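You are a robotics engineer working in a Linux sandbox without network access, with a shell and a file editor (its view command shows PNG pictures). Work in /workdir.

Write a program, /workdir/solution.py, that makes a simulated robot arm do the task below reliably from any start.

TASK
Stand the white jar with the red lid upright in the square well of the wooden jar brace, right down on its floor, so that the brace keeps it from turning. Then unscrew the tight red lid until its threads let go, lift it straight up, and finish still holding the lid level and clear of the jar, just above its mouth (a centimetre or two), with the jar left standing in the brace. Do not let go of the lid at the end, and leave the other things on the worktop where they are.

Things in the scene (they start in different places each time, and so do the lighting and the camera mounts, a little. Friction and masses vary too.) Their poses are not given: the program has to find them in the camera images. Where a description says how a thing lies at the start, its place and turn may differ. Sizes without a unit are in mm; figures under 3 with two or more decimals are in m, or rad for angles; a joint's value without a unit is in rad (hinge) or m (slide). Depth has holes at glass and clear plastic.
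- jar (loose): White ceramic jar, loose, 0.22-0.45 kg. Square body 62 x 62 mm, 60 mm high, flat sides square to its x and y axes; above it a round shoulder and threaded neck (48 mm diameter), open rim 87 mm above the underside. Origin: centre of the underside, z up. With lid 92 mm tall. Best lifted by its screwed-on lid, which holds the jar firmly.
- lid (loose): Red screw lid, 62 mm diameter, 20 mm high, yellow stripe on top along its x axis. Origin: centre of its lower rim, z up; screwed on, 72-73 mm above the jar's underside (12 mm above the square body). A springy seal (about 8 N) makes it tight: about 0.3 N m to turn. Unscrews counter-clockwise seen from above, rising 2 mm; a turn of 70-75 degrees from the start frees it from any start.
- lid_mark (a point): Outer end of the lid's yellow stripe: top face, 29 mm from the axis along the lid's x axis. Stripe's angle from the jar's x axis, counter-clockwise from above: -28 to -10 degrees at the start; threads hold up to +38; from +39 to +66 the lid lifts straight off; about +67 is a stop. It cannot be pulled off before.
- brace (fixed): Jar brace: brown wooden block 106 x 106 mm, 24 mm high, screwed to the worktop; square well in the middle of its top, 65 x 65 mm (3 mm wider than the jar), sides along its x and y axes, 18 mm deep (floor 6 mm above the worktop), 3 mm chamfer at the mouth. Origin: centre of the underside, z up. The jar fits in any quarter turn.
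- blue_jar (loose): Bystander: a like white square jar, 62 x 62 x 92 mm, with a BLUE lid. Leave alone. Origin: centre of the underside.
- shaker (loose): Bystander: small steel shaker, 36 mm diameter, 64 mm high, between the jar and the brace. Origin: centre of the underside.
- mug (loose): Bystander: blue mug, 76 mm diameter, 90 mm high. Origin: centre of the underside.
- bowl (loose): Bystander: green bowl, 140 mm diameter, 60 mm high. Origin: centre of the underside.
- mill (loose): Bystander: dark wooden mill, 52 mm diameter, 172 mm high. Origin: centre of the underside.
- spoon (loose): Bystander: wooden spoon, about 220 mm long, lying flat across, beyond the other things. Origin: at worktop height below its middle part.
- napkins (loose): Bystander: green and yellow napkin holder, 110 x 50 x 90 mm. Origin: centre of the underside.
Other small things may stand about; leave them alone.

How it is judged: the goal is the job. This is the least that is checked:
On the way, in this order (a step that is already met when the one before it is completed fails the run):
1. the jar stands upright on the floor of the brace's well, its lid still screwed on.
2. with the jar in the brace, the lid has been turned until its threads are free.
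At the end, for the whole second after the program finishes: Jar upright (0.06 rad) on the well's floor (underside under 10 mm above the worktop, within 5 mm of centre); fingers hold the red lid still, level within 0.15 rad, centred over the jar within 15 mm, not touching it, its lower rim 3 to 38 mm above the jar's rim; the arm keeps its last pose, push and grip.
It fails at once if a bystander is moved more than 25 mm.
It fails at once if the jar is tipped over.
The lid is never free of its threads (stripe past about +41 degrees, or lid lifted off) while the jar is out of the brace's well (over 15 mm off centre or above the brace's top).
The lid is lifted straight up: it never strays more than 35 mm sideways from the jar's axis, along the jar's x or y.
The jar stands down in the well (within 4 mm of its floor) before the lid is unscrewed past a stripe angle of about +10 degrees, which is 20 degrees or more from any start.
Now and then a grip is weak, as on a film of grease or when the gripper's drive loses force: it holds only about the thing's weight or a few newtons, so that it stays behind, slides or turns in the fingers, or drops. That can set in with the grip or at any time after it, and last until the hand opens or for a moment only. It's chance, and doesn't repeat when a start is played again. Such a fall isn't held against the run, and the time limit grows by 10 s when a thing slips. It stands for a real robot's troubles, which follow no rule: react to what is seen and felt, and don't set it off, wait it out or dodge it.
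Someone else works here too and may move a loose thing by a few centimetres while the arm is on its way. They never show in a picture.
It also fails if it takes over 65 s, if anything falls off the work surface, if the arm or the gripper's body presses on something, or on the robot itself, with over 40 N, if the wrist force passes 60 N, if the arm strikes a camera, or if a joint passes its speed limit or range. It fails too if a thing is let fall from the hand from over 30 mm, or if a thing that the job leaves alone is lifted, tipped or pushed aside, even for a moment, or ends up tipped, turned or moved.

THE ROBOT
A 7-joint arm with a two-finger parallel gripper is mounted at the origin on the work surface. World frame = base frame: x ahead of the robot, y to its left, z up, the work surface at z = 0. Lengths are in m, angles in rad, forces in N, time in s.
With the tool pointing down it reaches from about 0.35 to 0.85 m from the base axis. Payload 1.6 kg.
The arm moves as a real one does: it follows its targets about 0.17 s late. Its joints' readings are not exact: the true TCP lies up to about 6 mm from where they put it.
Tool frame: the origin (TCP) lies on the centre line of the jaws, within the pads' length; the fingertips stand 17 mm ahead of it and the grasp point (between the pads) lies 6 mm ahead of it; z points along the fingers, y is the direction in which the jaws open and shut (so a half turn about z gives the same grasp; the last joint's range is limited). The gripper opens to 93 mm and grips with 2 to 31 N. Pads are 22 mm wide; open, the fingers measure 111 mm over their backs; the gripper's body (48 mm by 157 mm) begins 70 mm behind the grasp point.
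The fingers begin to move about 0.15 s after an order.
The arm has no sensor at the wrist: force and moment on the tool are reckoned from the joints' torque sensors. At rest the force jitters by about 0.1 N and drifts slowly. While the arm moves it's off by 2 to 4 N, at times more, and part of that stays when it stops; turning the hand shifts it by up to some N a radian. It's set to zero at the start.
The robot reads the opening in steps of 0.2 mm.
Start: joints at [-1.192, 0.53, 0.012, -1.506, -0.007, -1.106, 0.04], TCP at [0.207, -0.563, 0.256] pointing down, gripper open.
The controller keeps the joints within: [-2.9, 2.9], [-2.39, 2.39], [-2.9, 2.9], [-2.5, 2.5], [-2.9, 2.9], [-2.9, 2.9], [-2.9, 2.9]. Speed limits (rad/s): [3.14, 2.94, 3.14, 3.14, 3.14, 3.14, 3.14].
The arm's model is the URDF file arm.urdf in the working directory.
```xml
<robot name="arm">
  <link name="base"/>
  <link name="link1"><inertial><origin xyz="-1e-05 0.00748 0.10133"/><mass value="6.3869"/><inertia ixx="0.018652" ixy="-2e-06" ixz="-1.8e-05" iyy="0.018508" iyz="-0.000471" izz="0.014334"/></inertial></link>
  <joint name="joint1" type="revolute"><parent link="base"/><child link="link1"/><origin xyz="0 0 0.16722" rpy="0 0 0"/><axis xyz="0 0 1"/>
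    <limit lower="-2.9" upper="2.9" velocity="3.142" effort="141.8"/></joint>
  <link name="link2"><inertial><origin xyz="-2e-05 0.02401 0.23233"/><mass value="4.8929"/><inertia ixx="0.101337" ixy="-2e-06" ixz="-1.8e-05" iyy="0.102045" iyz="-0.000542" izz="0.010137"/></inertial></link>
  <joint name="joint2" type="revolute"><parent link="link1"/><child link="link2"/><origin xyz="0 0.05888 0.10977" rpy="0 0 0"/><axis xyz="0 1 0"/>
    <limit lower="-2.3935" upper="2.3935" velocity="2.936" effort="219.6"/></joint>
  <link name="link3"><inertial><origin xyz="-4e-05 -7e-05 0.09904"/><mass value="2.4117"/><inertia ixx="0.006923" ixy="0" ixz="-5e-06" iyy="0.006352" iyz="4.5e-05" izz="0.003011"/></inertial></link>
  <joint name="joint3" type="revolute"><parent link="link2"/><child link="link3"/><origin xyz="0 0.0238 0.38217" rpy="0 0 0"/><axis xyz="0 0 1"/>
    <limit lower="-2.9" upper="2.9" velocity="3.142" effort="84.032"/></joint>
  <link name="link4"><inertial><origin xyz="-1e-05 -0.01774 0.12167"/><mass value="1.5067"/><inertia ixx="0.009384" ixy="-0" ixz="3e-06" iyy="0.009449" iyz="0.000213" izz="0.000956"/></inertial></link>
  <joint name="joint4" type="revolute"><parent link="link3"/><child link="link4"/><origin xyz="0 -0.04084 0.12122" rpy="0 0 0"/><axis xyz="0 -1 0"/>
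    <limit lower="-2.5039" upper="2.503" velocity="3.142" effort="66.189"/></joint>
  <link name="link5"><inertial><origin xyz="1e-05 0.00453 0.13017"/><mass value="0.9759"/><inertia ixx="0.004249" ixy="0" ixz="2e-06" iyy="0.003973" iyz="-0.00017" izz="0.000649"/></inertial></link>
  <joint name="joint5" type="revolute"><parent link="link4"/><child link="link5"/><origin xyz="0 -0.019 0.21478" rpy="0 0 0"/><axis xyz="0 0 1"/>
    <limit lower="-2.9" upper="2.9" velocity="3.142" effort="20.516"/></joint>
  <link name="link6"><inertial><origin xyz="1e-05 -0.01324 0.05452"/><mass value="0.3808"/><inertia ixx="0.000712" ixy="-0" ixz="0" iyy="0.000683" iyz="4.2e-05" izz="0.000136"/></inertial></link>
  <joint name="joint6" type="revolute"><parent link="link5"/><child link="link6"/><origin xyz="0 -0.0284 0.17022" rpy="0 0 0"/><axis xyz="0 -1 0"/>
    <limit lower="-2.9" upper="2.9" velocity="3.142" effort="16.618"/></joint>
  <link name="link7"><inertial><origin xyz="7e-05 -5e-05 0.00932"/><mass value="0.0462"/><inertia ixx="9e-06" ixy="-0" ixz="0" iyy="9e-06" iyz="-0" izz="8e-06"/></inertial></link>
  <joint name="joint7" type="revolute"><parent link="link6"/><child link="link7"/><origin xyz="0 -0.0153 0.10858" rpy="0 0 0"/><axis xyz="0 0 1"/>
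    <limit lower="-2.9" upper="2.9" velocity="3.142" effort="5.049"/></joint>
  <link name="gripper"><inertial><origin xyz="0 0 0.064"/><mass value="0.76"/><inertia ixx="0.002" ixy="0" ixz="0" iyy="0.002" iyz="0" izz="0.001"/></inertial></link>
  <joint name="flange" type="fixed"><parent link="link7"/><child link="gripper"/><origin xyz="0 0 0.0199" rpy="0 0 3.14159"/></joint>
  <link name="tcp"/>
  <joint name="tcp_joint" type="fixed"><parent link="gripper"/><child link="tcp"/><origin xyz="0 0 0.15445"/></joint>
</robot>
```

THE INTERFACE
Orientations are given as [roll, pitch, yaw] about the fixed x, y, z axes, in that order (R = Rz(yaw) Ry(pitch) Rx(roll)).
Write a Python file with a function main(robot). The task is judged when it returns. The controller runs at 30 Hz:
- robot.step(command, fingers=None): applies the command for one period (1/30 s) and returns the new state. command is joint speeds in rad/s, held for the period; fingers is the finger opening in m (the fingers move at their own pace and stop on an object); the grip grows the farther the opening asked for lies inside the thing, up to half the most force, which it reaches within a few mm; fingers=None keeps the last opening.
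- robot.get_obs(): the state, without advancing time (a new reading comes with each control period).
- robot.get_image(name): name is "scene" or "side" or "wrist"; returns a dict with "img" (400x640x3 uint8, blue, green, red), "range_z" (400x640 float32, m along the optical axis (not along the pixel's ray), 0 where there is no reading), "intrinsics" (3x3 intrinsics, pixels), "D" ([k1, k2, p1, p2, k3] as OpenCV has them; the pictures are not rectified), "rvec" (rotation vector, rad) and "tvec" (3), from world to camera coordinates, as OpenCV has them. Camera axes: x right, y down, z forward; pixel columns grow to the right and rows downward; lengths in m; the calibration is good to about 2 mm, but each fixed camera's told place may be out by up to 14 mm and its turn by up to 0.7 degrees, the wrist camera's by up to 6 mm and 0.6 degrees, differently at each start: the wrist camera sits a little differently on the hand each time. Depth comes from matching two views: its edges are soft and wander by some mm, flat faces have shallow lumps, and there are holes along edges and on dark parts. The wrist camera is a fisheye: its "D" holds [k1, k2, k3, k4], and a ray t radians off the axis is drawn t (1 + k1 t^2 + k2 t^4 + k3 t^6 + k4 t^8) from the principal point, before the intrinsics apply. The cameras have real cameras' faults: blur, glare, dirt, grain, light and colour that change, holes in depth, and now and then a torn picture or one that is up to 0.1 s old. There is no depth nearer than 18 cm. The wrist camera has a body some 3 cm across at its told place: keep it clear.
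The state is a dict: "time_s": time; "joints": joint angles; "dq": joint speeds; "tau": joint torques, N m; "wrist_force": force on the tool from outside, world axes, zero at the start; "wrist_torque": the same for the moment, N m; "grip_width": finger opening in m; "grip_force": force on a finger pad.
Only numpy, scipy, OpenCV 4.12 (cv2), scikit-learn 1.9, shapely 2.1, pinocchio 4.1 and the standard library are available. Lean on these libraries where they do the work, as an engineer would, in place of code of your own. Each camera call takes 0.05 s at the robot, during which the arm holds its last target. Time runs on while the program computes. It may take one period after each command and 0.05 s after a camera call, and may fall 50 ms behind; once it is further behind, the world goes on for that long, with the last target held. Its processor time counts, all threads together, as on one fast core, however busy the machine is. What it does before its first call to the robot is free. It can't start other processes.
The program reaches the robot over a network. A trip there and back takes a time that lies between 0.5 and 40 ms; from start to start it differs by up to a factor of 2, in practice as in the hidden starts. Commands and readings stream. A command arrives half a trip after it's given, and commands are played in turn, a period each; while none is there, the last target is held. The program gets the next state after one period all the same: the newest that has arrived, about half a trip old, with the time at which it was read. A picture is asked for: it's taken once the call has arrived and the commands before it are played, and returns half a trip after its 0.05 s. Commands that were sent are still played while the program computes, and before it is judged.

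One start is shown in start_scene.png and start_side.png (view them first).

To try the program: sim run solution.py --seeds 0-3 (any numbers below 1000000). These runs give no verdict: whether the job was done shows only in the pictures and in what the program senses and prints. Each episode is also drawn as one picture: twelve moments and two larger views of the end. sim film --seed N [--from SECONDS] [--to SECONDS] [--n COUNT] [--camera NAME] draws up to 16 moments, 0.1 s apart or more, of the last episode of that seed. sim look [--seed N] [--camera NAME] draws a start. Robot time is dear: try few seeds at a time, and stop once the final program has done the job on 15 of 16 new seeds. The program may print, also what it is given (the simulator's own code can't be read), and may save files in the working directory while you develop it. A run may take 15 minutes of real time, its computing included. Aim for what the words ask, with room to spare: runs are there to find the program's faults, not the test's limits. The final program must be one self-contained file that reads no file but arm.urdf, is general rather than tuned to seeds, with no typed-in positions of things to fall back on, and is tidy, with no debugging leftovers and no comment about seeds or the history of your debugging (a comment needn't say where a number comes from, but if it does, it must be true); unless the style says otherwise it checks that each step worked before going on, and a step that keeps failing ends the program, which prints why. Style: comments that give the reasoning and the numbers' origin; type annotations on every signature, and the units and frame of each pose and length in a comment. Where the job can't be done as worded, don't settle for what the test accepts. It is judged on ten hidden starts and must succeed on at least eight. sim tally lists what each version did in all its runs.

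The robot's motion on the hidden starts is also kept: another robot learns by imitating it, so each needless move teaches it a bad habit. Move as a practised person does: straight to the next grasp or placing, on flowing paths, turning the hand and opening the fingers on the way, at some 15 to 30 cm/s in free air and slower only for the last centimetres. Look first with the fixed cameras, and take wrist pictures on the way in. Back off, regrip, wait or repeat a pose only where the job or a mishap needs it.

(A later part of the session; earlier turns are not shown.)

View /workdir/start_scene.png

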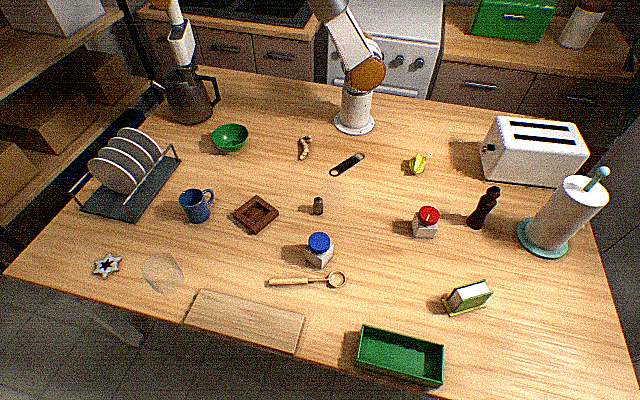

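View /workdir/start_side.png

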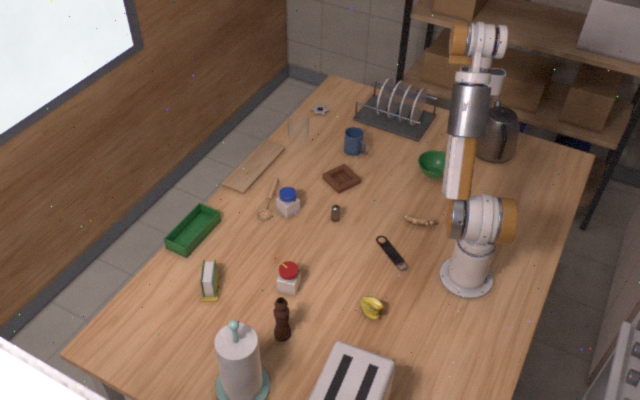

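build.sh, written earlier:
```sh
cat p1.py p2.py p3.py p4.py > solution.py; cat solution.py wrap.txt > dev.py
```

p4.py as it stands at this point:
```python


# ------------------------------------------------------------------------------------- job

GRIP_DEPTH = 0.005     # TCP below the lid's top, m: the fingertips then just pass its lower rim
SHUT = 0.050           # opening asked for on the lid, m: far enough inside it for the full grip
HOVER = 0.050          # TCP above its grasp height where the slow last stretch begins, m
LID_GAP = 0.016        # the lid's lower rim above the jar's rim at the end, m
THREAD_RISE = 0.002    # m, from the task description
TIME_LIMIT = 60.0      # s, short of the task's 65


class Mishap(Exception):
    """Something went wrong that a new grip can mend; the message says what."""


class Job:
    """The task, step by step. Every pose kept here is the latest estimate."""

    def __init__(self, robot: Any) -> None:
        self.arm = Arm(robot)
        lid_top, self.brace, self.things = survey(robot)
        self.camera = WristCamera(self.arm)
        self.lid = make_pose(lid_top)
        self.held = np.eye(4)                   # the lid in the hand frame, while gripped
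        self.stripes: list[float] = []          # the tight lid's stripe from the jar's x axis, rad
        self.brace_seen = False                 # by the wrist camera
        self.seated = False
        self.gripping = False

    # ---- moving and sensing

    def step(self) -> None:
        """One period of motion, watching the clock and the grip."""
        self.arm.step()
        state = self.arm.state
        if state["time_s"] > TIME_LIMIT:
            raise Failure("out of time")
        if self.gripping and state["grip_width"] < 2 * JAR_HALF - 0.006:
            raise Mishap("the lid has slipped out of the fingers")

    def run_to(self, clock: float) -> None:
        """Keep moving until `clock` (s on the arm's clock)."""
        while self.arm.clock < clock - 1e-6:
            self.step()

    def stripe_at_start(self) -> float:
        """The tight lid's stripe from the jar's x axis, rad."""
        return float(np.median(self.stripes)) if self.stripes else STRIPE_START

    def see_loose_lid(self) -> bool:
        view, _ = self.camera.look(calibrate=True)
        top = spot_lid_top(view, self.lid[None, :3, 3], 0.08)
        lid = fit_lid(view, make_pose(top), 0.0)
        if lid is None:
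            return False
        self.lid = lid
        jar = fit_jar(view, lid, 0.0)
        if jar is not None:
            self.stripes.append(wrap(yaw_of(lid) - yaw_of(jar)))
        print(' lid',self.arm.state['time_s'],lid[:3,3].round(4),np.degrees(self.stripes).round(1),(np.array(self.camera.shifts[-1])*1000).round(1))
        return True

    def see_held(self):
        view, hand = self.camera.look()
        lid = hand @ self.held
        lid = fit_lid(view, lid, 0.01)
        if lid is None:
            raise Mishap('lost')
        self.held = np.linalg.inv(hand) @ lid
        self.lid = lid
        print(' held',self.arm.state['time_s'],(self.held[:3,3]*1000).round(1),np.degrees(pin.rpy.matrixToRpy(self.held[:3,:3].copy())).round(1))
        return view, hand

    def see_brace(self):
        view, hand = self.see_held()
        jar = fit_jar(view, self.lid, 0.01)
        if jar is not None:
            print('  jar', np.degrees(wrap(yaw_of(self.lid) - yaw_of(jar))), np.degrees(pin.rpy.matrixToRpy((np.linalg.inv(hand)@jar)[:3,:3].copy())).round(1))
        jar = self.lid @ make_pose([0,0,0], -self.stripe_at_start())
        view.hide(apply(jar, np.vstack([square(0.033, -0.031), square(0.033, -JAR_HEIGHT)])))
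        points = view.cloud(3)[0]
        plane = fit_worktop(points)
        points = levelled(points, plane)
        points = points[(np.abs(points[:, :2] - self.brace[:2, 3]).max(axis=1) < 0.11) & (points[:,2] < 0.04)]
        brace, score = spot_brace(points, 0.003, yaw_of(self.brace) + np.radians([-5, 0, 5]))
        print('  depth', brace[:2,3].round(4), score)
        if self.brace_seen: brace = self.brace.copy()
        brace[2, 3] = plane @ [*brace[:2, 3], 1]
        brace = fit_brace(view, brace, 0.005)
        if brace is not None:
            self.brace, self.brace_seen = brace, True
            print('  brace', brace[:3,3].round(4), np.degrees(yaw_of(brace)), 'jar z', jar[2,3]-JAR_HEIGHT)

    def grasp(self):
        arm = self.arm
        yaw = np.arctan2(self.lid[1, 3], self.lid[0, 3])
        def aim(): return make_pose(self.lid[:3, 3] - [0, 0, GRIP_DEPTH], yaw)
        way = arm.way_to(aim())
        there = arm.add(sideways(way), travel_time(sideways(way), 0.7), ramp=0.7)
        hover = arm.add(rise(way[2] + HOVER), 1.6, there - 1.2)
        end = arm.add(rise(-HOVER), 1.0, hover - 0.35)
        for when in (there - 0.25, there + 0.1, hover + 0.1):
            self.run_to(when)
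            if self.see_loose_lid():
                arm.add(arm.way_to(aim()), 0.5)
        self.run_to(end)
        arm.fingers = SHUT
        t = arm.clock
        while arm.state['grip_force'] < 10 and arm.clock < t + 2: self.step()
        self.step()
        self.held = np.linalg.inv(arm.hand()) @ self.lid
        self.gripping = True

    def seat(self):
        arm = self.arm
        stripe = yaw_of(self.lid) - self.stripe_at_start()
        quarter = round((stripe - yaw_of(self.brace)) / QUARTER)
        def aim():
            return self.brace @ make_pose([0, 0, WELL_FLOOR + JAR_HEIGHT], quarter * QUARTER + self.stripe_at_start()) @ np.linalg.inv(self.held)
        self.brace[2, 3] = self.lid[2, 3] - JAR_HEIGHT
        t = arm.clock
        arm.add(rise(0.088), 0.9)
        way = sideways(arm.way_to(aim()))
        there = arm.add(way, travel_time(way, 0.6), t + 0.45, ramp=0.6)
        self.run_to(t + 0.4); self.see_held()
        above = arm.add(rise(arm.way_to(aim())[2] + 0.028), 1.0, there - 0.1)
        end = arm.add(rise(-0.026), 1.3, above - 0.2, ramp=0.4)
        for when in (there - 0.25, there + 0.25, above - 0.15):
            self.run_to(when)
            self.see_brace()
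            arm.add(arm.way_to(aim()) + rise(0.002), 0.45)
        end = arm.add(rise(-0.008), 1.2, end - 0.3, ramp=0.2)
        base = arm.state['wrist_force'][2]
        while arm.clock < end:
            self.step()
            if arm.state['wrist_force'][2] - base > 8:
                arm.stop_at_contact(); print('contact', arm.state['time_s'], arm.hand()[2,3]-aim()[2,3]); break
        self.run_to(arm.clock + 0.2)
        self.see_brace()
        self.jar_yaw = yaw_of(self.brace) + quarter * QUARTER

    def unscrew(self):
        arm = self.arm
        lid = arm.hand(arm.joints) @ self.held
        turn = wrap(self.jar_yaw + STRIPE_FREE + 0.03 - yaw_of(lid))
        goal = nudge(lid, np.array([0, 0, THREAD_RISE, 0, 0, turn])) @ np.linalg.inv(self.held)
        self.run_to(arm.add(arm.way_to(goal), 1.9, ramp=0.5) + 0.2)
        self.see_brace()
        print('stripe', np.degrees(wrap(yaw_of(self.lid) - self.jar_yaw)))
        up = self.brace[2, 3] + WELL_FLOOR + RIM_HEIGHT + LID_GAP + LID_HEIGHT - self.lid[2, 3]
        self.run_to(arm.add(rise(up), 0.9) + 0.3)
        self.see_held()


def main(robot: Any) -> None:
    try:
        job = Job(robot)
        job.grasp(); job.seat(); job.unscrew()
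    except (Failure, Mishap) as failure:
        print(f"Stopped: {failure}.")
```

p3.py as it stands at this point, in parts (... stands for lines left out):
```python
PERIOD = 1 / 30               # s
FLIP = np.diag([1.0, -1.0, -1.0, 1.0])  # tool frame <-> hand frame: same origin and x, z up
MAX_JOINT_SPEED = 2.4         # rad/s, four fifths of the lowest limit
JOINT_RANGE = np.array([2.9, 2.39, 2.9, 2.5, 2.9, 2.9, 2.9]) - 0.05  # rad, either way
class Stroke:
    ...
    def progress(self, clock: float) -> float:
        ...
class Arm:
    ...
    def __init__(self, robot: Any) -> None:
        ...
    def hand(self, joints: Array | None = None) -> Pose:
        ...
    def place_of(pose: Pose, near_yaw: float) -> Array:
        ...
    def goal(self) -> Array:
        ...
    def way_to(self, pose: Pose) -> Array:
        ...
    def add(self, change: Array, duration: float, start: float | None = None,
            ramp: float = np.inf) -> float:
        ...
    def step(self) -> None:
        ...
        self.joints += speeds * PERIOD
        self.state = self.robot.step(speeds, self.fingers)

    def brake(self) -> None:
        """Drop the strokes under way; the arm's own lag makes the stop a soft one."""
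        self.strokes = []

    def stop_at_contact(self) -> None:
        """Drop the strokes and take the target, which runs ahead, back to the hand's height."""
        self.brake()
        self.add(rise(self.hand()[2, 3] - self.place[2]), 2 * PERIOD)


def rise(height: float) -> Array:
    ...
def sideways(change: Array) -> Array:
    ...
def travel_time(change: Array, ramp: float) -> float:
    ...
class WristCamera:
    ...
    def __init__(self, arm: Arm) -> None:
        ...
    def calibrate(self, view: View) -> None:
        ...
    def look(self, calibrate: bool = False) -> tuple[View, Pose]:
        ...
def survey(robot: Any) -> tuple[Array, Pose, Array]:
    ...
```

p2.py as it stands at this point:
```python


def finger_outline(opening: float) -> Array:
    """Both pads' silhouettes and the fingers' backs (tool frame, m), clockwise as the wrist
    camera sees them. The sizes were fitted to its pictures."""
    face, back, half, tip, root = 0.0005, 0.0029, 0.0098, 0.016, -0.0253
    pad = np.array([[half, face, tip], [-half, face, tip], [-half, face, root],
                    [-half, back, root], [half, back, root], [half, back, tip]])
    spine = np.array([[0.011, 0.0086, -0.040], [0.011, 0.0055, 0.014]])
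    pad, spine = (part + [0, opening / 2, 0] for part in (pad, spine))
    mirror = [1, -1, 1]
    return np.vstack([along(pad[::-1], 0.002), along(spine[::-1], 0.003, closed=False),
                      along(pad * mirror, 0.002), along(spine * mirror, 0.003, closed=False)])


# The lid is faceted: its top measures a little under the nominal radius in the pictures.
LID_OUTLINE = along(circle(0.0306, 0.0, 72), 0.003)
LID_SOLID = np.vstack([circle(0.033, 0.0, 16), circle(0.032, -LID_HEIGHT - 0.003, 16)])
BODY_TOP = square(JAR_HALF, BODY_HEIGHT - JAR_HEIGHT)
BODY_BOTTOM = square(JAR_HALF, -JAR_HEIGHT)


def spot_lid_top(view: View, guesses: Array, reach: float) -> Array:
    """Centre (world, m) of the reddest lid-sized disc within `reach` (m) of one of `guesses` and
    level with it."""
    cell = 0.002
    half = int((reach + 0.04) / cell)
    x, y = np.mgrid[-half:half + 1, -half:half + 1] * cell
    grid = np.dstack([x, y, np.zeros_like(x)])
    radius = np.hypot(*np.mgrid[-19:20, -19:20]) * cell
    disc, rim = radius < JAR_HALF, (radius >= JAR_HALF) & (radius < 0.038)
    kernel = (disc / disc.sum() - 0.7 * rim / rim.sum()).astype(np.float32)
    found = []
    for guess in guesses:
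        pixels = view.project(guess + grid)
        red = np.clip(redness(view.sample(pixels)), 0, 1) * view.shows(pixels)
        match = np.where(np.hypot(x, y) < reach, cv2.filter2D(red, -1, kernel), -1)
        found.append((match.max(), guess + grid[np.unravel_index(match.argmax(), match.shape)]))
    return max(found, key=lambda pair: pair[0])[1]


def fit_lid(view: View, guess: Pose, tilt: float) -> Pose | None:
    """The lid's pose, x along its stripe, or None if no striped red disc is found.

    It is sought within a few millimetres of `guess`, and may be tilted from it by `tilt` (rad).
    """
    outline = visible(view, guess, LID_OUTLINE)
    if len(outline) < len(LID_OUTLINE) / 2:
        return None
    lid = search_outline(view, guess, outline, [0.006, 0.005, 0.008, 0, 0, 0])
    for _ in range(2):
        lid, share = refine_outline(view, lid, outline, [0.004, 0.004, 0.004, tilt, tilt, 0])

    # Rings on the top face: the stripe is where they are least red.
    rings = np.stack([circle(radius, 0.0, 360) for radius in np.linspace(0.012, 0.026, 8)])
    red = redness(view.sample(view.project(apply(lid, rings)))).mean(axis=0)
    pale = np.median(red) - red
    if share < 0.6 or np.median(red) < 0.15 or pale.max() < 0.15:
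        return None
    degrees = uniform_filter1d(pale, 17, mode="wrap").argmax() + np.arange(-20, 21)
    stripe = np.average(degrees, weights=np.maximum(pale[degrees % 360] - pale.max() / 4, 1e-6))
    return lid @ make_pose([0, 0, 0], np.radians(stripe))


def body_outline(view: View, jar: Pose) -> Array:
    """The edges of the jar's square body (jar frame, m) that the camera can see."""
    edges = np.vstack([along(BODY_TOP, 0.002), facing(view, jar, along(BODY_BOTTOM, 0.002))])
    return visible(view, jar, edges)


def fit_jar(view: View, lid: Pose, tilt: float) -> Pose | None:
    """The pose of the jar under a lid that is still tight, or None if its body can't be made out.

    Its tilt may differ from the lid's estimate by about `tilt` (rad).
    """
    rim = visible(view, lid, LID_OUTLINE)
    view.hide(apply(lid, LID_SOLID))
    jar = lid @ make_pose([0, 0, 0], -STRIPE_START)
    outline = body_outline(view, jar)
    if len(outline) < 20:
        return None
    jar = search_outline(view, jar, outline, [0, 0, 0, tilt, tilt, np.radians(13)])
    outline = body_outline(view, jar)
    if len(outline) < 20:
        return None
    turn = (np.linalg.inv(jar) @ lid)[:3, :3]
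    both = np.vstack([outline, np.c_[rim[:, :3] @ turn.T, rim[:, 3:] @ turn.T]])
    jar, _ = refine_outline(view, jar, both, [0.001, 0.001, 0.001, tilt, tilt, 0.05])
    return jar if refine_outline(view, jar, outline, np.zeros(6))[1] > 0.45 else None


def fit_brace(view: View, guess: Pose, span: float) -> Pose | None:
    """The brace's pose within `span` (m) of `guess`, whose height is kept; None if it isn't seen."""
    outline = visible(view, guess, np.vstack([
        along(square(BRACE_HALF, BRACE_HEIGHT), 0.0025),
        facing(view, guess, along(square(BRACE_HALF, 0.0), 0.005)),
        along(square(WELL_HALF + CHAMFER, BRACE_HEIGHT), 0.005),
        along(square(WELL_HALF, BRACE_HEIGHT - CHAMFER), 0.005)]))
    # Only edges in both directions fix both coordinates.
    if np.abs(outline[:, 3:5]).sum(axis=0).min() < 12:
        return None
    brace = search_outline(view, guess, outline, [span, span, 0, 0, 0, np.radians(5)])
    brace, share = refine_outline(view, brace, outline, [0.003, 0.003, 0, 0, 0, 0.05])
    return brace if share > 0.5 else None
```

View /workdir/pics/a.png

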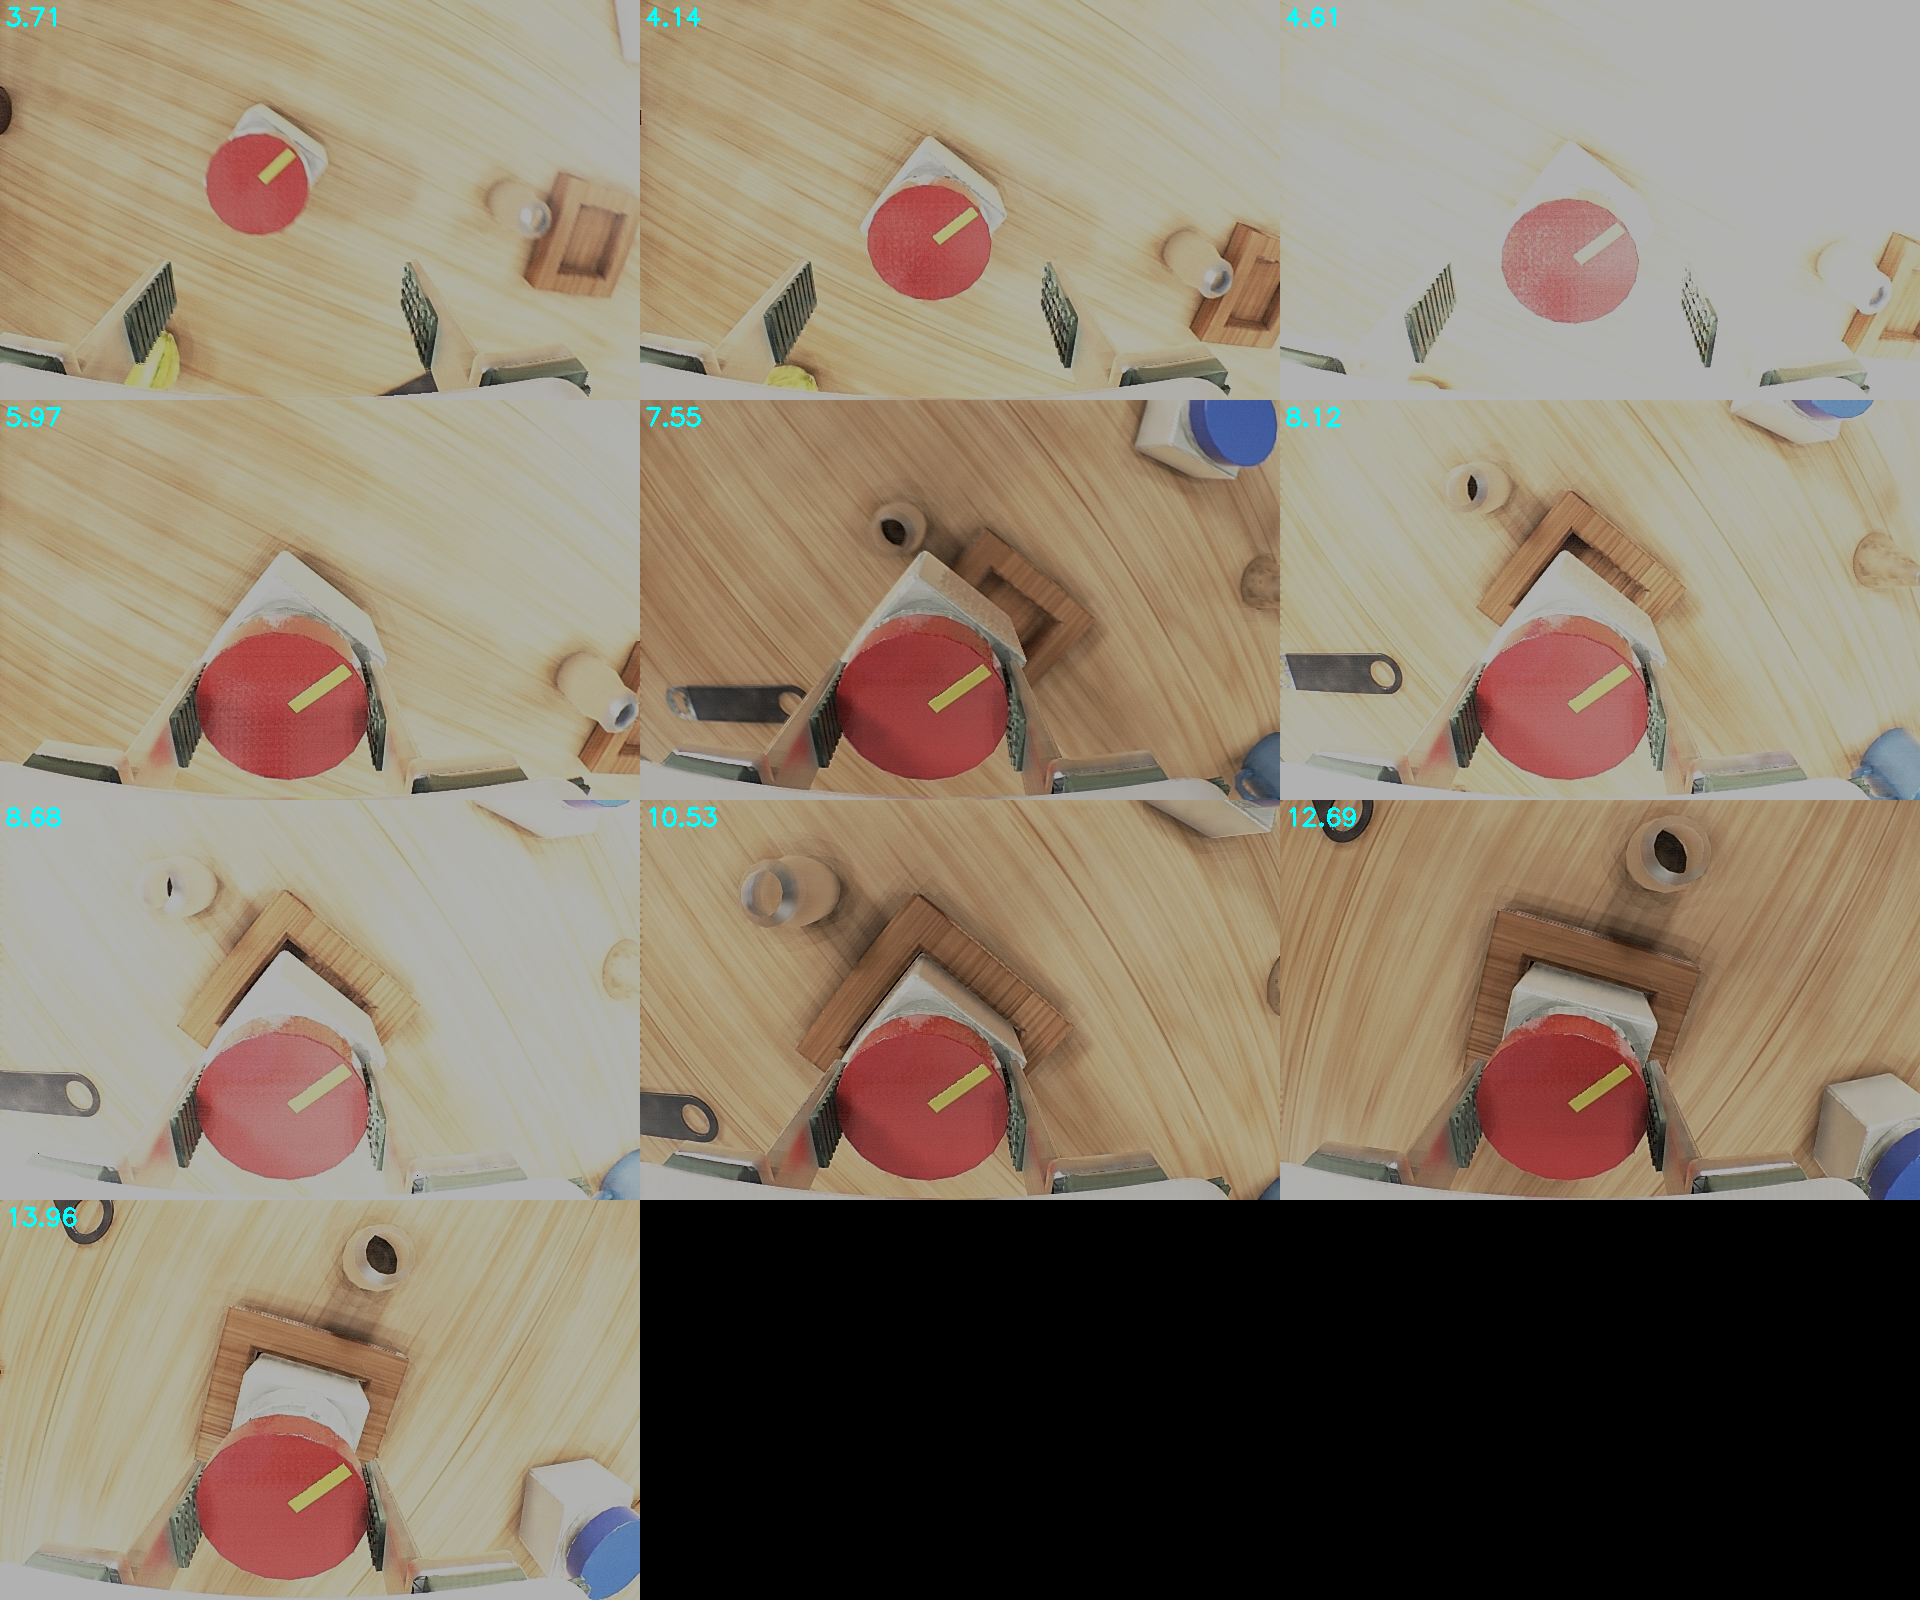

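```bash
cd /workdir; cat > p4.py <<'E'


# ------------------------------------------------------------------------------------- job

GRIP_DEPTH = 0.005     # TCP below the lid's top, m: the fingertips then just pass its lower rim
SHUT = 0.050           # opening asked for on the lid, m: far enough inside it for the full grip
FIRM = 8.0             # N on a pad; a sound grip reads about twice that
CONTACT = 7.0          # N: above the heaviest jar's weight plus the force reading's wander
SLID = 0.003           # m of movement in the fingers, about four times the fit's noise
HEADROOM = 0.022       # m between the carried jar and what it passes over
LID_GAP = 0.016        # the lid's lower rim above the jar's rim at the end, m
THREAD_RISE = 0.002    # m, from the task description
WELL_PLAY = 0.03       # rad that the jar turns along before the well's walls stop it
LAG = 0.2              # s by which the arm and its readings trail the commands
TIME_LIMIT = 62.0      # s, short of the task's 65
ATTEMPTS = 6

# The open hand in plan, with the TCP at the lid: half sizes along x and y, and the height above
# the worktop from which each part (fingers, their carriers and the body) needs room; m.
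HAND_PARTS = ((0.012, 0.056, 0.058), (0.025, 0.085, 0.120))


class Mishap(Exception):
    """Something went wrong that a new grip can mend; the message says what."""


class Job:
    """The task, step by step. Every pose kept here is the latest estimate."""

    def __init__(self, robot: Any) -> None:
        self.arm = Arm(robot)
        lid_top, self.brace, self.things = survey(robot)
        self.camera = WristCamera(self.arm)
        self.lid = make_pose(lid_top)
        self.worktop = 0.0                  # its height as the joints' readings have it, m
        self.held = np.eye(4)               # the lid in the hand frame
        self.gripped = np.eye(4)            # the same, as it was when the fingers closed
        self.stripes: list[float] = []      # the tight lid's stripe from the jar's x axis, rad
        self.brace_fits: list[Array] = []   # x, y, z (world, m) and yaw (rad), one a picture
        self.jar_yaw: float | None = None   # world, rad; known once the jar stands in the well
        self.disturbed = False              # the jar or lid may have fallen and lie askew
        self.gripping = False

    def run(self) -> None:
        """Do the job, taking a new grip after each mishap."""
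        for _ in range(ATTEMPTS):
            try:
                self.grasp()
                if self.jar_yaw is None:
                    self.carry()
                    self.seat()
                self.unscrew()
                self.lift_lid()
                return
            except Mishap as mishap:
                self.report(f"{mishap}; taking a new grip")
                self.let_go()
                self.find_lid_again()
        raise Failure(f"no success in {ATTEMPTS} grips")

    def report(self, news: str) -> None:
        """Print a line of the run's log."""
        print(f"{self.arm.state['time_s']:5.1f} s: {news}")

    # ---- moving

    def step(self) -> None:
        """One period of motion, watching the time and the grip."""
        self.arm.step()
        if self.arm.state["time_s"] > TIME_LIMIT:
            raise Failure("out of time")
        if self.gripping and not self.fingers_on_lid():
            raise Mishap("the lid has slipped out of the fingers")

    def fingers_on_lid(self) -> bool:
        """Whether the opening is the lid's width."""
        return abs(self.arm.state["grip_width"] - 2 * JAR_HALF) < 0.005

    def run_to(self, clock: float, push_limit: float = np.inf) -> bool:
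        """Keep moving until `clock` (s on the arm's clock). If the upward force on the tool
        (world, N) passes `push_limit` before then, stop there and return False."""
        while self.arm.clock < clock - 1e-6:
            self.step()
            if self.arm.state["wrist_force"][2] > push_limit:
                self.arm.hold_height()
                return False
        return True

    def move(self, change: Array) -> float:
        """Begin a short move (m, rad) in free air; returns the time (s) at which it ends."""
        return self.arm.add(change, travel_time(change, 0.6), ramp=0.6)

    def feel_down(self, start: float, push_limit: float) -> bool:
        """Creep down from `start` (s) until something pushes back with `push_limit` (N).

        Arm and worktop give about 1 mm per 10 N and the arm trails, hence only 8 mm/s.
        """
        return not self.run_to(self.arm.add(rise(-0.009), 1.4, start, ramp=0.3) + LAG, push_limit)

    def room(self, centre: Array, yaw: float) -> float:
        """Gap (m, counted up to 35 mm) between the open hand at a lid's height and other things,
        with the TCP over `centre` (world, m) and the hand at `yaw` (rad)."""
        near = self.things[np.linalg.norm(self.things[:, :2] - centre[:2], axis=1) < 0.13]
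        local = np.abs(apply(np.linalg.inv(make_pose([*centre[:2], 0], yaw)), near))
        gaps = [np.linalg.norm(np.maximum(local[local[:, 2] > low, :2] - [x, y], 0), axis=1)
                for x, y, low in HAND_PARTS]
        # The third smallest, as single stray depth points are common along edges.
        return float(np.sort(np.concatenate([*gaps, [0.035] * 3]))[2])

    def best_yaw(self, centre: Array, yaws: Array, wish: float, sweep: float) -> float:
        """Of `yaws` (rad), the nearest to `wish` that leaves the hand room over `centre` (world,
        m), and the last joint range, for turning on by `sweep` (rad)."""
        outward = np.arctan2(centre[1], centre[0])  # the yaw at which the last joint is near zero

        def cost(yaw: float) -> float:
            """Radians of detour; 10 mm less room weighs as much as 0.6 rad."""
            if not -2.5 < yaw - outward < 2.5 - sweep:
                return np.inf
            room = min(self.room(centre, yaw + part) for part in np.arange(0, sweep + 0.01, 0.25))
            return abs(yaw - wish) - 60 * room

        return float(min(yaws, key=cost))

    # ---- seeing

    def tight_stripe(self) -> float:
        """The tight lid's stripe from the jar's x axis, rad."""
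        return float(np.median(self.stripes)) if self.stripes else STRIPE_START

    def jar(self) -> Pose:
        """The jar's pose while its lid is tight."""
        return self.lid @ make_pose([0, 0, 0], -self.tight_stripe())

    def fit_lid_and_jar(self, view: View, guess: Pose, may_tilt: bool) -> Pose | None:
        """The lid's pose near `guess`, noting how the jar's body is turned under a tight lid.

        A tilt from `guess` is believed only from 3 degrees on: less than that is the fit's noise.
        """
        lid = fit_lid(view, guess, 0.15) if may_tilt else None
        tilted = lid is not None and tilt_of(np.linalg.inv(guess) @ lid) > 0.05
        if not tilted:
            lid = fit_lid(view, guess, 0.0)
        if lid is None or self.jar_yaw is not None:
            return lid
        jar = fit_jar(view, lid, 0.05 * tilted)
        if jar is None:
            return lid
        stripe = yaw_of(np.linalg.inv(jar) @ lid)
        if not tilted:
            self.stripes.append(stripe)
        return jar @ make_pose([0, 0, 0], stripe) if tilted else lid

    def see_free_lid(self, heights: Sequence[float] = ()) -> bool:
        """Look for the lid, which isn't gripped, around where it was; and at other `heights`
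        (world, m), if given."""
        view, _ = self.camera.look(calibrate=self.arm.state["grip_width"] > OPEN - 0.001)
        x, y, z = self.lid[:3, 3]
        top = spot_lid_top(view, np.array([[x, y, height] for height in (z, *heights)]), 0.08)
        lid = self.fit_lid_and_jar(view, make_pose(top), self.disturbed)
        if lid is not None:
            self.lid = lid
        return lid is not None

    def see_held_lid(self) -> View | None:
        """Measure how the lid sits in the fingers; returns the picture if that worked.

        A picture may be torn, so a lid that seems to have moved gets a second look.
        """
        for last in (False, True):
            view, hand = self.camera.look()
            guess = hand @ self.held
            if last:
                lower = guess[:3, 3] - np.outer(np.arange(0, 0.025, 0.006), [0, 0, 1])
                guess[:3, 3] = spot_lid_top(view, lower, 0.015)
            lid = self.fit_lid_and_jar(view, guess, True)
            if lid is None:
                continue
            held = np.linalg.inv(hand) @ lid
            if last or not has_moved(self.held, held):
                self.lid, self.held = lid, held
                return view
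        self.lid = hand @ self.held
        return None

    def see_brace(self) -> bool:
        """Measure the gripped jar and the brace below it in one picture."""
        view = self.see_held_lid()
        if view is None:
            return False
        view.hide(apply(self.lid, LID_SOLID))
        view.hide(apply(self.jar(), np.vstack([BODY_TOP, BODY_BOTTOM]) * [1.06, 1.06, 1]))
        points = view.cloud(3)[0]
        plane = fit_worktop(points)
        if plane is None:
            return False
        points = levelled(points, plane)
        points = points[(np.abs(points[:, :2] - self.brace[:2, 3]).max(axis=1) < 0.1)
                        & (np.abs(points[:, 2]) < 0.035)]
        if len(points) < 200:
            return False
        # Depth finds the brace whatever the light; its edges in the picture then pin it down.
        guess, score = spot_brace(points, 0.003, yaw_of(self.brace) + np.radians([-6, 0, 6]))
        if score < 0.5:
            if not self.brace_fits:
                return False
            guess = self.brace.copy()
        guess[2, 3] = plane @ [*guess[:2, 3], 1]
        brace = fit_brace(view, guess, 0.006)
        if brace is None:
            return False
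        yaw = yaw_of(self.brace) + wrap(yaw_of(brace) - yaw_of(self.brace), QUARTER)
        self.brace_fits.append(np.r_[brace[:3, 3], yaw])
        x, y, self.worktop, yaw = np.median(self.brace_fits[-3:], axis=0)
        self.brace = make_pose([x, y, self.worktop], yaw)
        return True

    def off_centre(self) -> float:
        """How far the lid is from the well's axis, m."""
        return float(np.linalg.norm(self.lid[:2, 3] - self.brace[:2, 3]))

    def above_seat(self) -> float:
        """How much higher the lid is than on a jar that stands on the well's floor, m."""
        return float(self.lid[2, 3] - self.worktop - WELL_FLOOR - JAR_HEIGHT)

    def note_if_seated(self) -> bool:
        """Whether the jar, its lid tight, stands on the well's floor; if so, note its yaw."""
        askew = wrap(yaw_of(self.jar()) - yaw_of(self.brace), QUARTER)
        if (self.brace_fits and self.off_centre() < 0.006 and abs(self.above_seat()) < 0.004
                and tilt_of(self.lid) < 0.08):
            self.jar_yaw = yaw_of(self.jar()) - askew
            self.report(f"the jar stands in the well, {self.off_centre() * 1000:.1f} mm off "
                        f"centre and {self.above_seat() * 1000:+.1f} mm from its floor")
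        return self.jar_yaw is not None

    # ---- the steps

    def grasp(self) -> None:
        """Bring the open fingers down around the lid and close them."""
        arm, centre = self.arm, self.lid[:3, 3]
        # The lid is round, so any yaw grips it: leave the last joint be, if there's room.
        bearing = np.arctan2(centre[1], centre[0]) - np.arctan2(arm.place[1], arm.place[0])
        wish = arm.place[5] + bearing
        sweep = 0.0 if self.jar_yaw is None else max(self.turn_left(), 0.0)
        yaw = self.best_yaw(centre, wish + np.arange(-12, 13) * 0.2, wish, sweep)
        for _ in range(4):
            if self.close_in(yaw):
                break
        else:
            raise Mishap("the fingers could not be brought around the lid")

        self.held = self.gripped = np.linalg.inv(arm.hand(arm.joints)) @ self.lid
        if not self.disturbed:
            self.worktop = self.lid[2, 3] - JAR_HEIGHT
        arm.fingers, deadline = SHUT, arm.clock + 0.8
        while arm.state["grip_force"] < FIRM or not self.fingers_on_lid():
            if arm.clock > deadline:
                raise Mishap("the fingers have no firm hold of the lid")
            self.step()
        self.gripping = True
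        self.report("gripped the lid")

    def close_in(self, yaw: float) -> bool:
        """One go at placing the open hand, at `yaw` (rad), around the lid, steered by pictures.
        Stops short and returns False if the lid turns out to be elsewhere."""
        arm = self.arm

        def way() -> Array:
            """The change of place (m, rad) still needed, with the hand square to the lid."""
            return arm.way_to(self.lid @ make_pose([0, 0, -GRIP_DEPTH], yaw - yaw_of(self.lid)))

        def miss() -> float:
            """How far (m) the strokes under way end from the lid's axis."""
            return float(np.linalg.norm(way()[:2]))

        clear = FINGERTIP + GRIP_DEPTH + 0.015  # above the grasp, with the tips over the lid
        if miss() < 0.008 and -way()[2] < clear:
            end = self.move(way())
        else:
            if -way()[2] < clear - 0.005:
                self.run_to(self.move(rise(clear + way()[2])) - 0.15)
            # Swing over and sink in one curve; the slow last stretch takes over from the fast one.
            across, height = sideways(way()), -way()[2]
            there = arm.add(across, travel_time(across, 0.7), ramp=0.7)
            slow = min(height, clear + 0.018)
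            if height - slow > 0.005:
                arm.add(rise(slow - height), 1.5, there - 1.0, ramp=0.5)
                looks = (there - 0.35, there + 0.1, there + 0.5)
            else:
                looks = (there + 0.1,)
            end = arm.add(rise(way()[2]), 1.3, there, ramp=0.5)
            seen = False
            for when in looks:
                self.run_to(when)
                if self.see_free_lid():
                    seen = True
                    if when > looks[0] + 0.01 and miss() > 0.012 or when == looks[-1] and miss() > 0.006:
                        arm.brake()
                        return False
                    arm.add(way(), 0.65 if when == looks[0] else 0.5)
            if not seen:
                raise Mishap("the lid is not where it was")
        if not self.run_to(end, arm.state["wrist_force"][2] + CONTACT):
            raise Mishap("the fingers have met something on the way down")
        self.see_free_lid()
        return miss() < 0.004 and abs(way()[2]) < 0.004

    def way_to_seat(self, yaw: float) -> Array:
        """The change of place (m, rad) that would stand the jar in the well at `yaw` (world, rad),
        or rather at the nearest quarter turn that fits."""
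        yaw += wrap(yaw_of(self.brace) - yaw, QUARTER) + self.tight_stripe()
        lid = make_pose(self.brace[:3, 3] + [0, 0, WELL_FLOOR + JAR_HEIGHT], yaw)
        return self.arm.way_to(lid @ np.linalg.inv(self.held))

    def planned_jar_yaw(self) -> float:
        """The jar's yaw (world, rad) when the strokes under way have ended."""
        return float(self.arm.goal()[5] + yaw_of(self.held) - self.tight_stripe())

    def carry_height(self) -> float:
        """Height (m) above the worktop at which the jar's underside clears all on its way."""
        if self.off_centre() < 0.035:
            return BRACE_HEIGHT + HEADROOM
        start, way = self.lid[:2, 3], self.brace[:2, 3] - self.lid[:2, 3]
        share = np.clip((self.things[:, :2] - start) @ way / (way @ way), 0, 1)
        # Within the jar's half diagonal (44 mm) of the line, plus the fixed camera's error.
        under = np.linalg.norm(self.things[:, :2] - start - np.outer(share, way), axis=1) < 0.065
        # The shaker always counts, as steel may give no depth; the top few points may be strays.
        return float(np.sort(np.r_[self.things[under, 2], [SHAKER_HEIGHT] * 5])[-5] + HEADROOM)

    def carry(self) -> None:
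        """Lift the jar and take it, turning, over the brace; returns while the hand slows down."""
        arm = self.arm
        self.brace[2, 3] = self.worktop
        lift = self.carry_height() + self.worktop + JAR_HEIGHT - self.lid[2, 3]
        duration = 0.5 + 5 * abs(lift)
        top = arm.add(rise(lift), duration)
        # Look as soon as the jar should be off the ground, while a fall is still a short one.
        self.run_to(top - duration + 0.4)
        self.see_held_lid()
        if has_moved(self.gripped, self.held) or arm.state["grip_force"] < FIRM:
            raise Mishap("the jar does not come along with the fingers")

        hand_yaw, jar_yaw = arm.goal()[5], self.planned_jar_yaw()
        fitting = hand_yaw + wrap(yaw_of(self.brace) - jar_yaw, QUARTER) + QUARTER * np.arange(-2, 3)
        turn = self.best_yaw(self.brace[:3, 3], fitting, hand_yaw, 1.5) - hand_yaw
        across = sideways(self.way_to_seat(jar_yaw + turn))
        # Begun this late, the swing has made a few millimetres when the jar is above the shaker.
        there = arm.add(across, travel_time(across, 0.6), top - 0.45, ramp=0.6)
        self.run_to(max(there - 0.3, top - 0.1))

    def seat(self) -> None:
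        """Lower the jar into the well, steered by pictures, until the floor is felt."""
        arm = self.arm
        depth = BRACE_HEIGHT - WELL_FLOOR
        bias = np.zeros(6)  # sideways correction (m) learnt from catching on the well's mouth

        def way() -> Array:
            """The change of place (m, rad) still needed to end 2 mm above the well's floor."""
            return self.way_to_seat(self.planned_jar_yaw()) + rise(0.002) + bias

        for _ in range(4):
            # The fixed camera's idea of the brace isn't good enough to go down on.
            for _ in range(6):
                if self.see_brace():
                    break
                self.run_to(arm.clock + 0.15)
            else:
                raise Failure("the wrist camera does not show the brace")
            start = arm.add(sideways(way()), 0.55) - 0.3
            fast = max(-way()[2] - depth - 0.012, 0.0)
            low = arm.add(rise(-fast), 0.4 + 8 * fast, start, ramp=0.4)
            end = arm.add(rise(way()[2]), 1.3, low - 0.4, ramp=0.4)
            for when in (start + 0.3, low - 0.15) if fast > 0.02 else ():
                self.run_to(when)
                self.see_brace()
                arm.add(way(), 0.4)
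            self.run_to(low)
            force = np.array(arm.state["wrist_force"])
            limit = force[2] + CONTACT
            touched = not self.run_to(end - 0.3, limit) or self.feel_down(end - 0.3, limit)
            push = arm.state["wrist_force"][:2] - force[:2]
            self.run_to(arm.clock + 3 * PERIOD)
            self.see_held_lid()
            if self.note_if_seated():
                if has_moved(self.gripped, self.held, turn=np.inf):
                    raise Mishap("the lid has shifted in the fingers")
                return
            if not touched:
                raise Mishap("the well's floor was not felt")
            self.report(f"the jar catches {self.above_seat() * 1000:.0f} mm above the floor")
            if np.linalg.norm(push) > 2.5:  # The chamfer pushes it towards the middle.
                bias[:2] += 0.002 * push / np.linalg.norm(push)
            self.run_to(self.move(rise(depth + 0.008 - self.above_seat())))
        raise Mishap("the jar does not go into the well")

    def turn_left(self) -> float:
        """How far (rad) the lid has still to turn to the middle of where it lifts off."""
        return wrap(self.jar_yaw + WELL_PLAY + STRIPE_FREE - yaw_of(self.lid))

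    def unscrew(self) -> None:
        """Turn the lid about its own axis, rising with its threads, until the stripe says free."""
        arm, turn = self.arm, self.turn_left()
        leeway = np.radians(8)  # of the 13 degrees to either side at which it still lifts off
        if abs(turn) > leeway:
            lid = arm.hand(arm.joints) @ self.held
            climb = THREAD_RISE * turn / (STRIPE_FREE - STRIPE_START)
            goal = nudge(lid, np.array([0, 0, climb, 0, 0, turn])) @ np.linalg.inv(self.held)
            end = arm.add(arm.way_to(goal), 0.5 + abs(turn), ramp=0.5)
            while arm.clock < end + 0.1:
                self.step()
                if arm.state["grip_force"] < FIRM:
                    raise Mishap("the grip has gone weak")
            if self.see_held_lid() is None:
                raise Mishap("the lid can't be seen in the fingers")
            if abs(self.turn_left()) > leeway:
                raise Mishap("the lid has not turned with the fingers")
        stripe = STRIPE_FREE - self.turn_left()
        self.report(f"the threads are free, with the stripe at {np.degrees(stripe):+.0f} degrees")

    def lift_lid(self) -> None:
        """Lift the lid straight up off the jar, and check that it came and the jar stayed."""
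        arm, before = self.arm, self.held
        height = self.worktop + WELL_FLOOR + RIM_HEIGHT + LID_GAP + LID_HEIGHT
        lid = arm.hand(arm.joints) @ self.held
        goal = make_pose([*lid[:2, 3], height], yaw_of(lid)) @ np.linalg.inv(self.held)
        self.run_to(arm.add(arm.way_to(goal), 0.9) + LAG)
        view = self.see_held_lid()
        if view is None or has_moved(before, self.held) or arm.state["grip_force"] < FIRM:
            raise Mishap("the lid is not held fast")

        view.hide(apply(self.lid, LID_SOLID))
        standing = make_pose(self.brace[:3, 3] + [0, 0, WELL_FLOOR + JAR_HEIGHT], self.jar_yaw)
        hanging = make_pose(self.lid[:3, 3], self.jar_yaw)
        match = [body_match(view, jar) for jar in (standing, hanging)]
        if match[1] > match[0]:
            raise Mishap("the jar has come up with the lid")
        self.report(f"done: the lid is held {(self.lid[2, 3] - height + LID_GAP) * 1000:.0f} mm "
                    f"above the jar's rim, {self.off_centre() * 1000:.1f} mm off centre")

    # ---- after a mishap

    def let_go(self) -> None:
        """Stop, put down whatever still hangs in the fingers, and open them."""
        arm = self.arm
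        self.gripping, self.disturbed = False, True
        arm.hold_height()
        self.run_to(arm.clock + LAG)
        if arm.fingers == SHUT and self.fingers_on_lid():
            self.see_held_lid()
            in_well = self.off_centre() < 0.006
            height = self.above_seat() + (0.0 if in_well else WELL_FLOOR)
            if height > 0.004:
                limit = arm.state["wrist_force"][2] + CONTACT
                end = arm.add(rise(0.002 - height), 0.4 + height / 0.035, ramp=0.4)
                if self.run_to(end - 0.3, limit):
                    self.feel_down(end - 0.3, limit)
        elif arm.fingers == SHUT:
            self.lid[:2, 3] = arm.hand()[:2, 3]  # It has fallen from here.
        arm.fingers, deadline = OPEN, arm.clock + 1.0
        while arm.state["grip_width"] < OPEN - 0.001 and arm.clock < deadline:
            self.step()

    def find_lid_again(self) -> None:
        """Locate the lid after a mishap: from where the hand is, or else from higher up."""
        arm = self.arm
        # On the worktop, in the well, caught in its mouth, or on top of the brace.
        heights = self.worktop + JAR_HEIGHT + np.array([0, WELL_FLOOR, 0.015, BRACE_HEIGHT])
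        if not (self.see_free_lid(heights) or self.see_free_lid(heights)):
            self.run_to(self.move(rise(max(0.22 - arm.goal()[2], 0.0))) + LAG)
            if not self.see_free_lid(heights):
                self.lid = make_pose(survey(arm.robot)[0])
                return
        if self.jar_yaw is None:
            self.note_if_seated()
        elif self.off_centre() > 0.035:
            raise Failure("the lid has fallen off the jar")


def has_moved(before: Pose, after: Pose, turn: float = 0.07) -> bool:
    """Whether a lid has slid, tipped, or turned by `turn` (rad) between two poses in the hand."""
    change = np.linalg.inv(before) @ after
    return bool(np.linalg.norm(change[:3, 3]) > SLID or tilt_of(change) > 0.05
                or abs(yaw_of(change)) > turn)


def main(robot: Any) -> None:
    """Entry point: do the job, or print why it had to stop."""
    cv2.setNumThreads(1)  # All threads' time counts, and the pictures are small.
    try:
        Job(robot).run()
    except Failure as failure:
        print(f"Stopped: {failure}.")
E
python3 - <<'E'
s=open('p3.py').read()
s=s.replace("def stop_at_contact","def hold_height")
open('p3.py','w').write(s)
s=open('p2.py').read()
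s=s.replace('''def fit_brace(''','''def body_match(view: View, jar: Pose) -> float:
    """Mean contrast (0 to 1) along the jar's body, if it is about at `jar`."""
    outline = visible(view, jar, along(BODY_TOP, 0.002))
    if len(outline) < 10:
        return 0.0
    jar = search_outline(view, jar, outline, [0.002, 0.002, 0, 0, 0, 0.06])
    contrast = EdgeProbe(view, jar, outline, 1).contrast.max(axis=1)
    return float(np.mean(contrast / (contrast + 0.2)))


def fit_brace(''')
open('p2.py','w').write(s)
E
cat > wrap.txt <<'E'


_main = main
_DBG = []
def _spy(name, fmt):
    f = globals()[name]
    def g(*a, **k):
        r = f(*a, **k); _DBG.append((_R[0].log[-1]['time_s'] if _R[0].log else 0, name, fmt(r, a))); return r
    globals()[name] = g
def _p(r, a):
    return None if r is None else ((r[:3,3]*1000).round(1).tolist(), np.degrees(pin.rpy.matrixToRpy(r[:3,:3].copy())).round(1).tolist(), a[2])
for _n in ('fit_lid', 'fit_jar', 'fit_brace'): _spy(_n, _p)
_spy('body_match', lambda r, a: round(r, 2)); _spy('spot_brace', lambda r, a: ((r[0][:2,3]*1000).round(1).tolist(), round(r[1], 2)))
_spy('has_moved', lambda r, a: (r, (a[1][:3,3]*1000).round(1).tolist(), round(np.degrees(yaw_of(a[1])), 1)))
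_R = []
class _Rec:
    def __init__(s,r): s.r=r;s.log=[];s.pics=[]
    def get_obs(s): return s.r.get_obs()
    def step(s,c,f=None):
        o=s.r.step(c,_hook(s,f));s.log.append(dict(o,cmd=np.array(c),f=f));return o
    def get_image(s,n):
        im=s.r.get_image(n);s.pics.append(dict(im,name=n,n=len(s.log),obs=s.log[-1] if s.log else s.r.get_obs()));return im
def _hook(s,f): return f
def main(robot):
    import pickle,time
    r=_Rec(robot); _R.append(r)
    try: _main(r)
    finally:
        name='data/r%d.pkl'%(time.time()*1000%1e8); pickle.dump(dict(log=r.log,pics=r.pics,dbg=_DBG),open(name,'wb')); print(name)
E
cat > dbg.py <<'E'
import sys,pickle
for f in sys.argv[1:]:
    print(f)
    for t,n,x in pickle.load(open(f,'rb'))['dbg']: print(' %.2f'%t,n,x)
E
sh build.sh; sim run dev.py --seeds 1-4
```

```text
seed 1: stopped at 48.48 s: the program stopped with an error, or used up its computing time (48.48 s, 0.17 s of it while the program computed)
  peaks (forces smoothed over 0.04 s; joint_speed as a share of its limit): {'wrist_N': 22.14, 'joint_speed': 0.37}
  printed:
    Traceback (most recent call last):
      File "/workdir/dev.py", line 1144, in main
        name='data/r%d.pkl'%(time.time()*1000%1e8); pickle.dump(dict(log=r.log,pics=r.pics,dbg=_DBG),open(name,'wb')); print(name)
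                                                    ~~~~~~~~~~~^^^^^^^^^^^^^^^^^^^^^^^^^^^^^^^^^^^^^^^^^^^^^^^^^^^^^^
    OSError: [Errno 27] File too large
      4.6 s: gripped the lid
      8.4 s: the jar catches 23 mm above the floor
      9.8 s: the jar catches 19 mm above the floor
     11.2 s: the jar catches 19 mm above the floor
     12.6 s: the jar catches 19 mm above the floor
     13.0 s: the jar does not go into the well; taking a new grip
     17.9 s: gripped the lid
     18.3 s: the jar does not come along with the fingers; taking a new grip
     20.6 s: gripped the lid
     21.0 s: the jar does not come along with the fingers; taking a new grip
     23.1 s: gripped the lid
     25.9 s: the jar catches 23 mm above the floor
     27.3 s: the jar catches 21 mm above the floor
     28.7 s: the jar catches 22 mm above the floor
     30.1 s: the jar catches 21 mm above the floor
     30.4 s: the jar does not go into the well; taking a new grip
     34.9 s: gripped the lid
     36.6 s: the jar catches 27 mm above the floor
     38.0 s: the jar catches 21 mm above the floor
     39.5 s: the jar catches 21 mm above the floor
     41.1 s: the jar catches 15 mm above the floor
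     41.5 s: the jar does not go into the well; taking a new grip
     45.3 s: gripped the lid
     45.7 s: the jar does not come along with the fingers; taking a new grip
    Stopped: no success in 6 grips.
seed 2: ran (15.23 s, 0.16 s of it while the program computed)
  peaks (forces smoothed over 0.04 s; joint_speed as a share of its limit): {'wrist_N': 8.02, 'joint_speed': 0.32}
  printed:
      6.1 s: gripped the lid
     10.6 s: the jar stands in the well, 0.2 mm off centre and -0.2 mm from its floor
     12.7 s: the threads are free, with the stripe at +52 degrees
     13.8 s: done: the lid is held 15 mm above the jar's rim, 0.3 mm off centre
    data/r14345570.pkl
seed 3: ran (13.68 s, 0.16 s of it while the program computed)
  peaks (forces smoothed over 0.04 s; joint_speed as a share of its limit): {'wrist_N': 7.79, 'joint_speed': 0.32}
  printed:
      4.5 s: gripped the lid
      9.1 s: the jar stands in the well, 0.7 mm off centre and +0.1 mm from its floor
     11.1 s: the threads are free, with the stripe at +53 degrees
     12.3 s: done: the lid is held 16 mm above the jar's rim, 0.1 mm off centre
    data/r14345256.pkl
seed 4: ran (14.75 s, 0.16 s of it while the program computed)
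  peaks (forces smoothed over 0.04 s; joint_speed as a share of its limit): {'wrist_N': 8.16, 'joint_speed': 0.32}
  printed:
      5.7 s: gripped the lid
     10.2 s: the jar stands in the well, 0.0 mm off centre and +0.7 mm from its floor
     12.2 s: the threads are free, with the stripe at +53 degrees
     13.4 s: done: the lid is held 15 mm above the jar's rim, 0.2 mm off centre
    data/r14346144.pkl
seed 1 drawn, picture: /workdir/pics/film_16_1.png
seed 2 drawn, picture: /workdir/pics/film_16_2.png
seed 3 drawn, picture: /workdir/pics/film_16_3.png
seed 4 drawn, picture: /workdir/pics/film_16_4.png
4 run
```

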